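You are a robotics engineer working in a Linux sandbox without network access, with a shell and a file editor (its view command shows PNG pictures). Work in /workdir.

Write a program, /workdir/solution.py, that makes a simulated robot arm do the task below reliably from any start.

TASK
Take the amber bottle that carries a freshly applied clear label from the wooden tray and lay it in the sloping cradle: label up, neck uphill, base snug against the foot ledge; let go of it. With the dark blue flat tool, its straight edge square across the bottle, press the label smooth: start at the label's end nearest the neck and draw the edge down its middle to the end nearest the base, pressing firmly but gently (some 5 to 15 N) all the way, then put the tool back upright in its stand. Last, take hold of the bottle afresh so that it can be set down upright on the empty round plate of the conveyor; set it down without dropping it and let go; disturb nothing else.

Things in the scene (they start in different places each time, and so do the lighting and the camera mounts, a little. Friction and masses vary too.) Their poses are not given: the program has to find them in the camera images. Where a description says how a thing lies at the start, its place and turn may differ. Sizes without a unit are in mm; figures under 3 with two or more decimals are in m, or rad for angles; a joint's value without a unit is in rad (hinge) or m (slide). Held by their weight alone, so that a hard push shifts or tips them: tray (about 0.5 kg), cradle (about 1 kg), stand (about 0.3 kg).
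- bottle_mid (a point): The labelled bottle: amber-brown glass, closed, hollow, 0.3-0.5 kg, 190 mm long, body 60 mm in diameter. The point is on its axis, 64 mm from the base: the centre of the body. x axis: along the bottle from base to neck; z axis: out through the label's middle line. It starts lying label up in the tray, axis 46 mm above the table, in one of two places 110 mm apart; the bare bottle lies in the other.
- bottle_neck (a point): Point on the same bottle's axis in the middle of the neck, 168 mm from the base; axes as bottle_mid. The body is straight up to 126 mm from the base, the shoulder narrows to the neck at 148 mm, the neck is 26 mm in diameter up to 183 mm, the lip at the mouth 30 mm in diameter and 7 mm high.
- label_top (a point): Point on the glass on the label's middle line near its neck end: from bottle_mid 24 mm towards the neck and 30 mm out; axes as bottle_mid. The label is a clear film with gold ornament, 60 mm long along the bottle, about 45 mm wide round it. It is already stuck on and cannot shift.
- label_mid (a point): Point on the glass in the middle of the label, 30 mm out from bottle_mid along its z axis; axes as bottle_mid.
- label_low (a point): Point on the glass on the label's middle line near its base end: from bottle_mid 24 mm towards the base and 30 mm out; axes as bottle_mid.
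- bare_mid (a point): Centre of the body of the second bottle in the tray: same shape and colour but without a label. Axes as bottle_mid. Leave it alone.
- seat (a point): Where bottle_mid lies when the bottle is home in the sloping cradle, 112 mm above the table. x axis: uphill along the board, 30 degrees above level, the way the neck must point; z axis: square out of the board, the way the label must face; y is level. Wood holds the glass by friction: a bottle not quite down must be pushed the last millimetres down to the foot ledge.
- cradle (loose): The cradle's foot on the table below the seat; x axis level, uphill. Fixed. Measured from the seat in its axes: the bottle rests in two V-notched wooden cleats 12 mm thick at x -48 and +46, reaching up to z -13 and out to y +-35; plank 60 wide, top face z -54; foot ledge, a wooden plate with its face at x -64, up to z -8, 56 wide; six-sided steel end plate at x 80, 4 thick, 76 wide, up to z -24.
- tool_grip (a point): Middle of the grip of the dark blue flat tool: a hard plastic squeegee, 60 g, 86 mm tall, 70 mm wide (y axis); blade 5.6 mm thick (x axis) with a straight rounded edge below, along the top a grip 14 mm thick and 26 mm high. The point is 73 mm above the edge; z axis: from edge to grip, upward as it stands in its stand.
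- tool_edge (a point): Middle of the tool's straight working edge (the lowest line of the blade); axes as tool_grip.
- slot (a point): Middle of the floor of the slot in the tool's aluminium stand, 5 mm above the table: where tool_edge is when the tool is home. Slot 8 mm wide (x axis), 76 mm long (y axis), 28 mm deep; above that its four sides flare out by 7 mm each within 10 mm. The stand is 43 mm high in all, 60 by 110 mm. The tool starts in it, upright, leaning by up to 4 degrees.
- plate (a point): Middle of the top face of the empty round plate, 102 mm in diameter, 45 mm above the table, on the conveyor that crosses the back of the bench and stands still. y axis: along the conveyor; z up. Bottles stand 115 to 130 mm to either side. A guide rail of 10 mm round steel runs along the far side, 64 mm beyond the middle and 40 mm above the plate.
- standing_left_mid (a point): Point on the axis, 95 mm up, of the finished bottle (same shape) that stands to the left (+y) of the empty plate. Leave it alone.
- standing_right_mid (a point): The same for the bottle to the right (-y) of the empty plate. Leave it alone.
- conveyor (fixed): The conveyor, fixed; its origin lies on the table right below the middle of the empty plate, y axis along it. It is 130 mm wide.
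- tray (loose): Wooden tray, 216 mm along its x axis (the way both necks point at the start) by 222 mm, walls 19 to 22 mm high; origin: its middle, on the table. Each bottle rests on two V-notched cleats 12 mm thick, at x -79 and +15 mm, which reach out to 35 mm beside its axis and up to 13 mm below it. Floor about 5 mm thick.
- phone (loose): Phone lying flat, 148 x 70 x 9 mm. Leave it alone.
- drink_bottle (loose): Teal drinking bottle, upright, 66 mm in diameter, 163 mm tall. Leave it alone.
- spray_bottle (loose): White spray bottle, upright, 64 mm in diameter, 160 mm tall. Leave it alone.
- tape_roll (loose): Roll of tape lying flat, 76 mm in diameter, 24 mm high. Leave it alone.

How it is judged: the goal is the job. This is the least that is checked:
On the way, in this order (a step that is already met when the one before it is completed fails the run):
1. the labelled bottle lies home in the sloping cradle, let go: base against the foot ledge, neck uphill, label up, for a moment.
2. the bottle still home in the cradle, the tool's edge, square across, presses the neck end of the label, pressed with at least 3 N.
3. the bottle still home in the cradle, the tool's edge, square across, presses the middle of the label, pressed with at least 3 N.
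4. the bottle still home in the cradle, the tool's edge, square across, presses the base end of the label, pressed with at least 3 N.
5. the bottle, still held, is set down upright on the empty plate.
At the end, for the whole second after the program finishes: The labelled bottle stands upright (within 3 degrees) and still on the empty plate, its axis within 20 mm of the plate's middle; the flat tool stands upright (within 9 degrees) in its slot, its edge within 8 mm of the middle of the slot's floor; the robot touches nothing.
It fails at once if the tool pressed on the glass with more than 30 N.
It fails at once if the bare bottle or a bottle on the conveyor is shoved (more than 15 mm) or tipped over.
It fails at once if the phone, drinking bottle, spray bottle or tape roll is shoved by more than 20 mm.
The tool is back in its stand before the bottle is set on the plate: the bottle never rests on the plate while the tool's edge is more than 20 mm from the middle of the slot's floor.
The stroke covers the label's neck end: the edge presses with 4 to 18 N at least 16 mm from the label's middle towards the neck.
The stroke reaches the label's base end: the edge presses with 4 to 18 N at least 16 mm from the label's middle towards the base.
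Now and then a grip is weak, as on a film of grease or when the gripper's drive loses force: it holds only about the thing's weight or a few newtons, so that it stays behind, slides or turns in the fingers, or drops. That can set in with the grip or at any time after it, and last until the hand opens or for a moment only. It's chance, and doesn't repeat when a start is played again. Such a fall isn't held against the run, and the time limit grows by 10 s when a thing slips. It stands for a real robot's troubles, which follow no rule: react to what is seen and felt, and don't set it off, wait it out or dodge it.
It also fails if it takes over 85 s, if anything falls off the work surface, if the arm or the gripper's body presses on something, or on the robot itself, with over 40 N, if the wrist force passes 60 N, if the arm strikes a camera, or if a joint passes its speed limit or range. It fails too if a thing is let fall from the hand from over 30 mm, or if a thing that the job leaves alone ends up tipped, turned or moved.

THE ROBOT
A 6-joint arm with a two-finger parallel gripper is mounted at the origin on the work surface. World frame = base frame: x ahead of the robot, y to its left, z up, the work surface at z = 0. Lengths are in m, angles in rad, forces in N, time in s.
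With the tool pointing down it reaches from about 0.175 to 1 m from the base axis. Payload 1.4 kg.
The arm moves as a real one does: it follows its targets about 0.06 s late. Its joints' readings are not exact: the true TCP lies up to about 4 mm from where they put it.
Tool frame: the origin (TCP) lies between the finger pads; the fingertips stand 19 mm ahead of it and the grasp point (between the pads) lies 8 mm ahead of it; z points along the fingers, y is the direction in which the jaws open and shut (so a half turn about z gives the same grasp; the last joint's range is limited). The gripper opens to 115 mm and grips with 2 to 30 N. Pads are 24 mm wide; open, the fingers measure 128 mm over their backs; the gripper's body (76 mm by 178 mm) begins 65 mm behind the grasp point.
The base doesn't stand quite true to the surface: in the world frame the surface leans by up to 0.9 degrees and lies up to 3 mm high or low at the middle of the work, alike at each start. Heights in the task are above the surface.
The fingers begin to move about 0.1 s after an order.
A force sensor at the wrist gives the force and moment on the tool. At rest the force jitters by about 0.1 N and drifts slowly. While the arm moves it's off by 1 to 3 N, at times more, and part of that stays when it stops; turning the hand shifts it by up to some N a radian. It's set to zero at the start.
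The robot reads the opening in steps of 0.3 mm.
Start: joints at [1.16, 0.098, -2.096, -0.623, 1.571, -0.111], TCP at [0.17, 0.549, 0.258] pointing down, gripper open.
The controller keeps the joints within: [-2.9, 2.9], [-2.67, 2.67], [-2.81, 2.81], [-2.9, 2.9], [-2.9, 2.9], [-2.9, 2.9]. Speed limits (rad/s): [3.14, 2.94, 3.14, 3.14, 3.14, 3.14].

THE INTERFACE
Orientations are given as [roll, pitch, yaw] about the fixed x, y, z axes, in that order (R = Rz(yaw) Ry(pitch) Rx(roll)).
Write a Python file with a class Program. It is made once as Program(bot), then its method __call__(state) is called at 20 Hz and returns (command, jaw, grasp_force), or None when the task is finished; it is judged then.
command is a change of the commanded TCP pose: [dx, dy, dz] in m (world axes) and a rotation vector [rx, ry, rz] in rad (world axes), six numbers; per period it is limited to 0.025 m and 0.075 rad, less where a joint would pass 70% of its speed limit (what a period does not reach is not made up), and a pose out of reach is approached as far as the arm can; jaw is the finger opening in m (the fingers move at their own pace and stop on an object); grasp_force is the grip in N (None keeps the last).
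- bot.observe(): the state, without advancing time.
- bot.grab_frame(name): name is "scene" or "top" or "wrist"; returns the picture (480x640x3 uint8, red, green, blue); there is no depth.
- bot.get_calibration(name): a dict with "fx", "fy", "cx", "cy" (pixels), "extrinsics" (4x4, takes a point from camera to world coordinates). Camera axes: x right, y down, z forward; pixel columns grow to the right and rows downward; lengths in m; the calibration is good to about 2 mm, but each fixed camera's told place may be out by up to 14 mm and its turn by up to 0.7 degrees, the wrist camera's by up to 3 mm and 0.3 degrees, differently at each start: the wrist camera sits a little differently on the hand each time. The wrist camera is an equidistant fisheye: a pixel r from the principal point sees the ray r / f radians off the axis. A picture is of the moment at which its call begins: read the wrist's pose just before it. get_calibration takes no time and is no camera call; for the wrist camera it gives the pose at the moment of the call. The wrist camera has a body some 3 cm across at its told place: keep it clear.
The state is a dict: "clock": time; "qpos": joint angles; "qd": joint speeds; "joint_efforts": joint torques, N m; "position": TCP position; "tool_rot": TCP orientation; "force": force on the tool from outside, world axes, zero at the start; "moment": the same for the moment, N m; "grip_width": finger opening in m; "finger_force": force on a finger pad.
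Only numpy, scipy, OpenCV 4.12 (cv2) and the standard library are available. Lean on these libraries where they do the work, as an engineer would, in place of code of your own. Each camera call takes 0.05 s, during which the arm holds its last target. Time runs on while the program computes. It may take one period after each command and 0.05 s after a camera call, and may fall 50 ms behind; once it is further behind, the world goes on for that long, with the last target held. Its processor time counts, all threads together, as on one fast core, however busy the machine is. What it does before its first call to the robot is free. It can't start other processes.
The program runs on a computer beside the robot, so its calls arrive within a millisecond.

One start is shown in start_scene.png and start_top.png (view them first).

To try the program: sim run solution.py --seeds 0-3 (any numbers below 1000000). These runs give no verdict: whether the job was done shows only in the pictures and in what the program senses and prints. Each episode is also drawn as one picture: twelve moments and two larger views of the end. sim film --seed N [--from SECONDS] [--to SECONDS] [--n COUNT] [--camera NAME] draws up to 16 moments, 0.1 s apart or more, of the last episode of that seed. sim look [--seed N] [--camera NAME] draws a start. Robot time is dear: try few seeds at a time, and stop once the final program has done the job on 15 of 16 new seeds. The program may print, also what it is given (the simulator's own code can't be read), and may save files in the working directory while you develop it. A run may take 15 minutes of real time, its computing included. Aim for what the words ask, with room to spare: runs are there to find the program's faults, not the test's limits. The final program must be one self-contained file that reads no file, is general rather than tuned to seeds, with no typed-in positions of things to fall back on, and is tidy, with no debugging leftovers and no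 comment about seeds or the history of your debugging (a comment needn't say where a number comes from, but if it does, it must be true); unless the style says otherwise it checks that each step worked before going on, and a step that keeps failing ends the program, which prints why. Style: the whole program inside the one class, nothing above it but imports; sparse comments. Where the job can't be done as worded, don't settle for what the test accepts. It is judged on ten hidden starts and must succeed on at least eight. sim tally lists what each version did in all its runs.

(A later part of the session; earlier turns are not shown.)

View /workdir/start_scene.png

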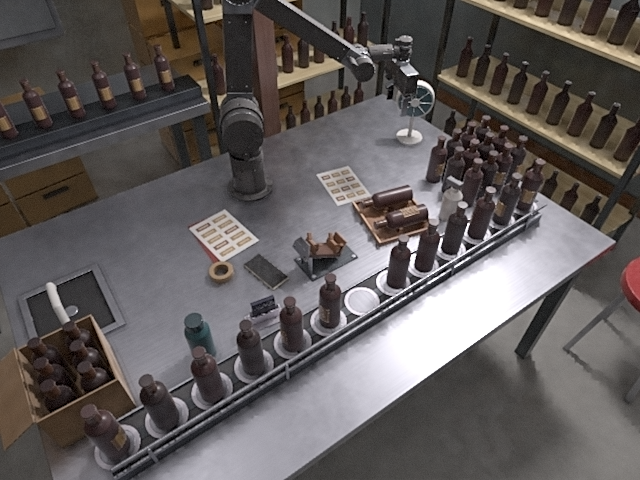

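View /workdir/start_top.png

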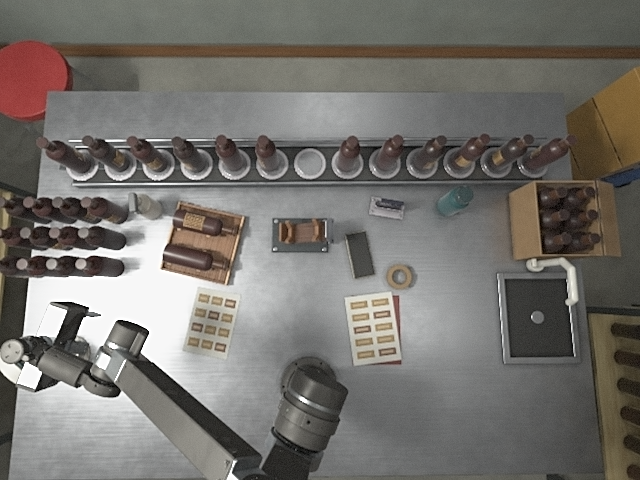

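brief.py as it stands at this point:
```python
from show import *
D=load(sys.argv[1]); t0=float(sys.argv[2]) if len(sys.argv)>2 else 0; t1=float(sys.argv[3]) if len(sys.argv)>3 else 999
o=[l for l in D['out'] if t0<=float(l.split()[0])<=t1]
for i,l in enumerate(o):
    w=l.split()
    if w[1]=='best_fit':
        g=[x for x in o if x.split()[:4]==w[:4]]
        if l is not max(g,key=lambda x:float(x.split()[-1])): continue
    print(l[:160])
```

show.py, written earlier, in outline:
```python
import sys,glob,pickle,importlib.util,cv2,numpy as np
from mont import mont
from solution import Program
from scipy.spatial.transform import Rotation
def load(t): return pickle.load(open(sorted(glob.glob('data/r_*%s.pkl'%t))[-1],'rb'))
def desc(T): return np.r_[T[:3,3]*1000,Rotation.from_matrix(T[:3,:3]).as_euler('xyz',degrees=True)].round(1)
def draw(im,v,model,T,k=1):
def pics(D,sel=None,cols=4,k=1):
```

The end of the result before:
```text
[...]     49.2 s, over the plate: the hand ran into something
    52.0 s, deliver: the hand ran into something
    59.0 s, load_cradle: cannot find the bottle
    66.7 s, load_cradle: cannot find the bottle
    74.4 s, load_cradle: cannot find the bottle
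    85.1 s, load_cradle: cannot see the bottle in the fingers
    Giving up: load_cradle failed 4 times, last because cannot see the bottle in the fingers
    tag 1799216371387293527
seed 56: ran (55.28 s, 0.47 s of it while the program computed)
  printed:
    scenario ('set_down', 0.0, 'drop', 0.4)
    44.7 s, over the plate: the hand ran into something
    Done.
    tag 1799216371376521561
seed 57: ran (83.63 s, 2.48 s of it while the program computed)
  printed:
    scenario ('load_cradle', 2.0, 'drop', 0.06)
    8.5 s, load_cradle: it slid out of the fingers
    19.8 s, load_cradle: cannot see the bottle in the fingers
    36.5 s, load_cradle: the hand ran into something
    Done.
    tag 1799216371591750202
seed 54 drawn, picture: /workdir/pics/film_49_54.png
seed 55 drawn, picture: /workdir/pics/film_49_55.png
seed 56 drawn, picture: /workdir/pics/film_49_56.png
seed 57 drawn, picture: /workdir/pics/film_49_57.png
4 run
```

```bash
cd /workdir && python3 show.py 3527 t 47 52.2 2 | cut -c1-170;  python3 brief.py 0202 8 40; python3 - <<'E'
from show import *
I=[]
for t,ns in (('1497',(15,16,17,18)),('3527',(17,18,19,20)),('0202',(6,8,9,14))):
    D=load(t)
    for n in ns:
        im,cal,fe,st=D['views'][n]; v=P.develop(im,cal,fe); im=im.copy()
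        f=[f for f in D['fits'] if n in f[1]]
        if f: draw(im,v,f[-1][6],f[-1][3])
        cv2.putText(im,'%s %d %.1fs'%(t,n,st['clock']),(5,470),0,.7,(255,255,0),2); I.append(im)
mont(I,4)
E
```

View /workdir/m.png

```text
47.00 [521.2  35.4 252. ] [ 9.7  4.2 -1. ] F [-0.4 -0.1 -3.7] M [ -1.  -74.6  -1.7] w 59.3 ff 30.0 run:63 deliver:358 move:561
47.10 [530.6  39.4 253.1] [ 9.6  4.2 -1. ] F [ 0.4  0.4 -4. ] M [ -0.7 -82.3  -0.9] w 59.3 ff 30.0 run:63 deliver:358 move:561
47.20 [540.   43.3 254.2] [ 9.6  4.2 -1. ] F [ 0.2 -0.2 -4.3] M [ -0.8 -89.1  -1.2] w 59.3 ff 30.0 run:63 deliver:358 move:561
47.30 [549.5  47.3 255.3] [11.2  3.9 -1. ] F [-0.3 -0.1 -3.5] M [  0.2 -95.6  -1.4] w 59.3 ff 30.0 run:63 deliver:358 move:561
47.40 [560.4  51.1 256.2] [15.2  3.1 -1.1] F [-0.6 -0.4 -3.5] M [ -0.3 -99.   -2.3] w 59.3 ff 30.0 run:63 deliver:358 move:561
47.50 [574.9  54.1 256.9] [19.7  2.1 -1.2] F [-0.8 -0.2 -3.6] M [   0.7 -103.9   -2.3] w 59.3 ff 30.0 run:63 deliver:358 move:561
47.60 [593.7  56.3 257.4] [24.1  1.3 -1.4] F [-0.7 -0.8 -3.5] M [  -0.1 -106.5   -1.1] w 59.3 ff 30.0 run:63 deliver:358 move:561
47.70 [616.4  57.7 257.8] [26.   0.4 -1.6] F [-1.   0.1 -3.8] M [  -0.7 -108.5   -1.9] w 59.3 ff 30.0 run:63 deliver:358 move:561
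47.80 [641.8  58.3 257.7] [22.3 -0.1 -1.5] F [ 1.1 -0.1 -2.9] M [  -0.3 -112.5   -2.5] w 59.3 ff 30.0 run:63 deliver:358 move:561
47.90 [664.7  58.2 257.1] [15.4 -0.  -0.8] F [ 0.4 -0.6 -3.4] M [  -1.3 -116.4   -2.5] w 59.3 ff 30.0 run:63 deliver:358 move:561
48.00 [681.2  58.2 256.5] [ 8.7  0.  -0.3] F [ 0.3 -0.6 -3.5] M [   0.1 -116.    -0.9] w 59.3 ff 30.0 run:63 deliver:358 move:561
48.10 [691.6  58.1 256.2] [2.4 0.1 0. ] F [ 0.2 -0.5 -3.1] M [  -0.9 -115.4   -1.5] w 59.3 ff 30.0 run:63 deliver:358 move:561
48.20 [695.9  58.  256. ] [-1.5  0.1  0.2] F [ 0.3 -0.3 -3.4] M [  -0.3 -115.9   -0.9] w 59.3 ff 30.0 deliver:358 move:564 settle:584
48.30 [695.   58.1 256.2] [-0.6  0.1  0.1] F [-0.2 -0.1 -3.8] M [  -0.3 -112.4   -1.5] w 59.3 ff 30.0 deliver:358 move:564 settle:584
48.40 [693.9  58.3 256.7] [ 0.5 -0.1 -0.8] F [-0.7 -0.1 -3.6] M [  -0.2 -111.    -0.6] w 59.3 ff 30.0 run:63 deliver:360 move:561
48.55 [693.8  58.4 257.3] [ 0.6 -0.2 -4.4] F [-0.3 -0.1 -3.5] M [  -0.2 -111.4   -1.1] w 59.3 ff 30.0 run:63 deliver:360 move:561
48.65 [694.2  58.4 255.9] [ 0.2 -0.2 -9.9] F [-0.5 -0.1 -2.8] M [  -0.8 -104.7   -1.3] w 59.3 ff 30.0 run:63 deliver:360 move:561
48.75 [694.7  58.4 249.4] [ -0.3  -0.2 -14.4] F [-0.5 -0.6 -2.6] M [  -0.7 -105.3   -1.2] w 59.3 ff 30.0 run:63 deliver:360 move:561
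48.85 [694.4  58.4 237.8] [ -0.   -0.2 -17.1] F [ 0.  -0.8  1.5] M [ -1.2 -45.   -0.6] w 61.1 ff 0.0 run:63 deliver:360 move:561
48.95 [694.4  58.4 223. ] [  0.   -0.2 -19.1] F [-0.2 -1.4  0.9] M [ -0.7 -47.5  -0.8] w 62.1 ff 0.0 run:63 deliver:360 move:561
49.05 [694.3  58.4 205.9] [  0.1  -0.2 -19.1] F [ 0.2 -0.3  0.9] M [ -2.7 -47.5   1.1] w 62.5 ff 0.0 run:63 deliver:360 move:561
49.15 [693.9  58.5 187.8] [  0.5  -0.3 -15. ] F [ 0.3 -0.4  1.1] M [ -1.3 -49.1  -0.1] w 62.5 ff 0.0 run:63 deliver:360 move:561
49.25 [693.4  58.7 173. ] [ 1.  -0.5 -5.6] F [ 3.2  1.8 49.2] M [ 29.9 775.2 -43.3] w 59.3 ff 29.4 deliver:366 disengage:465 settle:584
49.35 [694.1  58.8 172.7] [ 0.3 -0.6 -5.3] F [-4.9  0.7 24.5] M [  9.6 376.6 -21.8] w 59.0 ff 30.0 deliver:366 disengage:465 settle:584
49.45 [694.2  58.8 172.7] [ 0.2 -0.6 -5.3] F [-5.8  0.8 27.4] M [ 10.6 431.  -21.1] w 59.0 ff 30.1 run:63 deliver:366 disengage:471
49.55 [694.2  58.8 172.7] [ 0.2 -0.6 -5.3] F [-5.8  1.  27.2] M [ 11.3 426.4 -22.7] w 59.0 ff 30.1 deliver:366 disengage:472 tare:591
49.65 [694.2  58.8 172.7] [ 0.2 -0.6 -5.4] F [-0. -0.  0.] M [ 11.  425.6 -22.9] w 59.0 ff 30.1 deliver:366 disengage:477 release:458
49.75 [694.2  58.8 172.7] [ 0.2 -0.6 -5.4] F [-0.  -0.1 -0. ] M [ 10.4 426.2 -22. ] w 59.0 ff 30.1 deliver:366 disengage:477 release:458
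49.85 [695.3  58.5 168.8] [-0.9 -0.3 -0.9] F [  5.8  -1.4 -26.5] M [ -0.6 -51.8  -0.1] w 67.3 ff 0.0 deliver:366 disengage:478 move:561
49.95 [694.   58.6 167.1] [ 0.4 -0.4  6. ] F [  5.4  -1.1 -26.9] M [ -1.2 -51.2  -1.2] w 69.7 ff 0.0 deliver:366 disengage:478 move:561
50.05 [693.   58.6 169.8] [ 1.4 -0.4 15.2] F [  5.2  -0.9 -27.4] M [ -0.5 -53.1  -0.1] w 70.1 ff 0.0 deliver:366 disengage:478 move:561
50.15 [693.   58.5 181.1] [ 1.4 -0.3 22.1] F [  5.1  -1.  -27.1] M [ -1.2 -55.1  -0.8] w 70.1 ff 0.0 deliver:366 disengage:478 move:561
50.25 [693.8  58.6 201.2] [ 0.6 -0.4 22.6] F [  5.5  -0.9 -27.6] M [ -0.3 -50.8  -0.9] w 70.1 ff 0.0 deliver:366 disengage:478 move:561
50.35 [694.6  58.5 223.9] [-0.2 -0.3 19.8] F [  5.4  -0.6 -26.3] M [ -1.  -47.1  -0.5] w 70.1 ff 0.0 deliver:366 disengage:478 move:561
50.45 [694.8  58.5 244.9] [-0.4 -0.3 14.2] F [  4.9  -1.4 -26.2] M [ -0.8 -46.3  -0.6] w 70.1 ff 0.0 deliver:366 disengage:478 move:561
50.55 [695.3  58.6 261.5] [-0.9 -0.4  6.2] F [  5.7  -1.  -25.9] M [ -1.  -44.8  -0.8] w 70.1 ff 0.0 deliver:366 disengage:478 move:561
50.65 [695.4  58.5 270.2] [-1.  -0.3 -0.2] F [  5.5  -1.2 -26.1] M [ -0.7 -45.7  -1.2] w 70.1 ff 0.0 deliver:366 disengage:478 move:561
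50.75 [694.9  58.5 271.7] [-0.5 -0.3 -1.7] F [  5.4  -1.2 -26.5] M [ -0.6 -47.5  -1.2] w 70.1 ff 0.0 disengage:478 move:564 settle:584
50.85 [694.4  58.5 271.1] [ 0.4 -0.3 -0.8] F [  5.3  -1.3 -26.5] M [ -0.8 -48.6  -1.1] w 70.1 ff 0.0 deliver:367 verify_standing:386 move:561
50.95 [694.2  58.5 270.7] [ 2.4 -0.3  0.8] F [  5.3  -1.2 -26.8] M [ -0.4 -48.6  -0.8] w 73.6 ff 0.0 deliver:367 verify_standing:386 move:561
51.05 [695.6  58.5 271.5] [ 3.8 -0.3  1.4] F [  5.3  -1.5 -26.8] M [ -0.2 -48.8  -0.1] w 86.1 ff 0.0 deliver:367 verify_standing:386 move:561
51.15 [699.1  58.5 273.5] [ 3.5 -0.3 -0.4] F [  5.4  -1.8 -26.4] M [ -0.2 -48.8   0.6] w 89.5 ff 0.0 deliver:367 verify_standing:386 move:561
51.25 [702.9  58.5 274.1] [ 3.  -0.3 -2.4] F [  5.1  -1.8 -26.5] M [ -0.1 -48.2  -0.3] w 89.9 ff 0.0 deliver:367 verify_standing:386 move:561
51.35 [706.1  58.5 272.3] [ 2.7 -0.3 -3.6] F [  5.2  -1.2 -26.4] M [ -1.5 -48.4  -0.7] w 89.9 ff 0.0 deliver:367 verify_standing:386 move:561
51.45 [709.1  58.4 268.9] [ 1.5 -0.2 -4.2] F [  5.4  -1.3 -26.3] M [ -0.5 -49.   -0.9] w 89.9 ff 0.0 deliver:367 verify_standing:386 move:561
51.55 [710.5  58.3 264.7] [ 0.6 -0.1 -4.2] F [  5.5  -1.  -26.8] M [ -0.4 -49.5   0.1] w 89.9 ff 0.0 deliver:367 verify_standing:386 move:561
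51.65 [711.3  58.3 260.8] [ 0.1 -0.1 -3.2] F [  5.5  -1.4 -26.5] M [ -0.2 -49.8  -0.6] w 89.9 ff 0.0 deliver:367 verify_standing:386 move:561
51.75 [711.2  58.3 258. ] [ 0.4 -0.1 -1.8] F [  5.5  -1.3 -26.1] M [ -1.9 -49.6  -0.9] w 89.9 ff 0.0 deliver:367 verify_standing:386 move:561
51.85 [711.3  58.3 256.8] [ 0.3 -0.1 -0.8] F [  5.2  -1.2 -26.4] M [ -1.8 -48.8  -0.1] w 89.9 ff 0.0 deliver:367 verify_standing:386 move:561
51.95 [711.4  58.3 256.7] [ 0.1 -0.1 -0.7] F [  5.3  -1.2 -26.4] M [ -1.1 -48.5  -1.1] w 89.9 ff 0.0 run:67 disengage:465 settle:584
52.10 [711.4  58.3 256.7] [ 0.1 -0.1  0.9] F [  5.3  -1.3 -26.4] M [ -1.  -49.5  -0.3] w 89.9 ff 0.0 run:67 disengage:478 move:561
52.20 [711.5  58.3 257.4] [ 0.1 -0.1  4.9] F [  5.4  -1.2 -26.5] M [ -0.9 -50.9  -0.8] w 89.9 ff 0.0 run:67 disengage:478 move:561
11.5 best_fit GLASS 5 [393.1, 262.7, 62.0, 0.1, 0.5, -96.4] d [3.8, -12.0, 0.7, 0.1, 0.5, 0.0] q 0.42
11.5 fit_bottle BOTTLE 5 [393.1, 266.0, 60.1, -23.6, -0.8, -96.3] d [-3.3, 0.4, -1.9, 0.3, -1.3, -0.5] q 0.29
11.5 fit_bottle BOTTLE 5 [470.0, -20.2, 116.6, -111.6, -30.5, -78.7] d [0.7, -0.6, 0.6, 0.0, 0.3, -0.1] q 0.5
13.4 search 6 0.65 [470.0, 135.0, 50.0, 0.0, 0.0, 50.0]
13.4 search 6 0.6 [440.0, 165.0, 50.0, 0.0, 0.0, -90.0]
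13.4 search 6 0.71 [470.0, 125.0, 50.0, 0.0, 0.0, 50.0]
13.4 search 6 0.58 [440.0, 70.0, 50.0, 0.0, 0.0, 80.0]
13.4 best_fit GLASS 6 [442.5, 148.9, 46.1, -0.5, 1.7, 88.4] d [-4.1, -2.5, -3.9, -0.5, 1.7, -1.6] q 0.59
16.9 find_fallen_bottle GLASS 7 [444.9, 141.9, 48.8, -0.4, 2.6, 89.7] d [-7.0, -2.6, 2.4, 0.0, 0.9, 1.4] q 0.57
16.9 best_fit GLASS 7 [445.3, 150.3, 54.2, -3.7, -12.0, -89.4] d [4.3, 0.1, 3.4, 1.4, -0.6, 0.8] q 0.65
16.9 fit_bottle BOTTLE 7 [447.2, 150.5, 58.0, -30.2, -16.3, -89.9] d [0.6, -0.3, 4.2, 1.5, -3.3, -2.6] q 0.63
16.9 choose [447.2, 137.4, 70.2, 150.0, 16.3, 90.1]
19.8 best_fit BOTTLE 9 [448.7, 152.5, 57.0, 30.1, -16.3, -89.9] d [-2.2, 1.1, -1.1, 0.1, -0.0, 0.0] q 0.23
22.9 best_fit GLASS 10 [451.0, 151.5, 57.9, -0.8, -16.0, -83.9] d [-1.0, 3.8, 0.2, 0.9, 0.1, 5.8] q 0.56
22.9 fit_bottle BOTTLE 10 [451.3, 152.1, 58.7, -31.8, -16.7, -83.9] d [-0.3, -0.2, 1.0, 1.0, -0.6, -0.4] q 0.65
22.9 fit_bottle BOTTLE 10 [467.0, -22.9, 116.3, -26.6, -29.9, -78.4] d [0.5, 0.3, -0.0, -3.8, 0.1, -0.7] q 0.33
24.9 search 11 0.67 [470.0, 135.0, 50.0, 0.0, 0.0, 50.0]
24.9 search 11 0.61 [450.0, 170.0, 50.0, 0.0, 0.0, -90.0]
24.9 search 11 0.76 [475.0, 130.0, 50.0, 0.0, 0.0, 50.0]
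24.9 search 11 0.57 [450.0, 70.0, 50.0, 0.0, 0.0, 80.0]
24.9 best_fit GLASS 11 [449.6, 159.7, 45.1, -0.1, 0.4, -88.1] d [10.3, -0.4, -4.9, -0.1, 0.4, 1.9] q 0.64
28.5 find_fallen_bottle GLASS 12 [449.4, 153.3, 51.3, 0.0, -1.4, -85.1] d [6.3, -0.4, 6.3, 0.1, -1.8, 3.1] q 0.46
28.5 best_fit GLASS 12 [449.7, 151.4, 55.3, 2.1, -12.2, -83.2] d [3.0, 0.6, 4.8, -2.9, -0.6, 1.9] q 0.76
28.5 fit_bottle BOTTLE 12 [451.2, 152.4, 57.7, -31.8, -16.2, -83.9] d [-0.2, -0.1, 3.0, 2.0, -3.0, -2.8] q 0.63
28.5 choose [454.7, 120.2, 75.5, 165.0, -3.8, 96.1]
31.1 best_fit BOTTLE 14 [453.4, 153.2, 56.9, 9.9, -16.2, -83.8] d [-0.8, 2.0, -1.2, -6.0, 0.0, 0.1] q 0.53
34.0 refit_cradle CRADLE 16 [468.9, -17.9, 114.0, 0.0, 0.0, -77.4] d [0.3, 1.6, -0.1, 0.0, 0.0, 0.1] q 0.95
38.7 best_fit GLASS 17 [466.3, -25.3, 119.4, 1.0, -32.0, -80.2] d [3.7, -6.7, -5.4, 0.7, -1.9, -2.3] q 0.65
38.7 fit_bottle BOTTLE 17 [465.8, -25.2, 117.8, -57.1, -31.2, -81.1] d [-1.1, 0.8, -1.1, -2.5, 1.1, 0.3] q 0.77
38.7 choose [464.6, -17.7, 122.5, -135.0, 31.2, 98.9]
```

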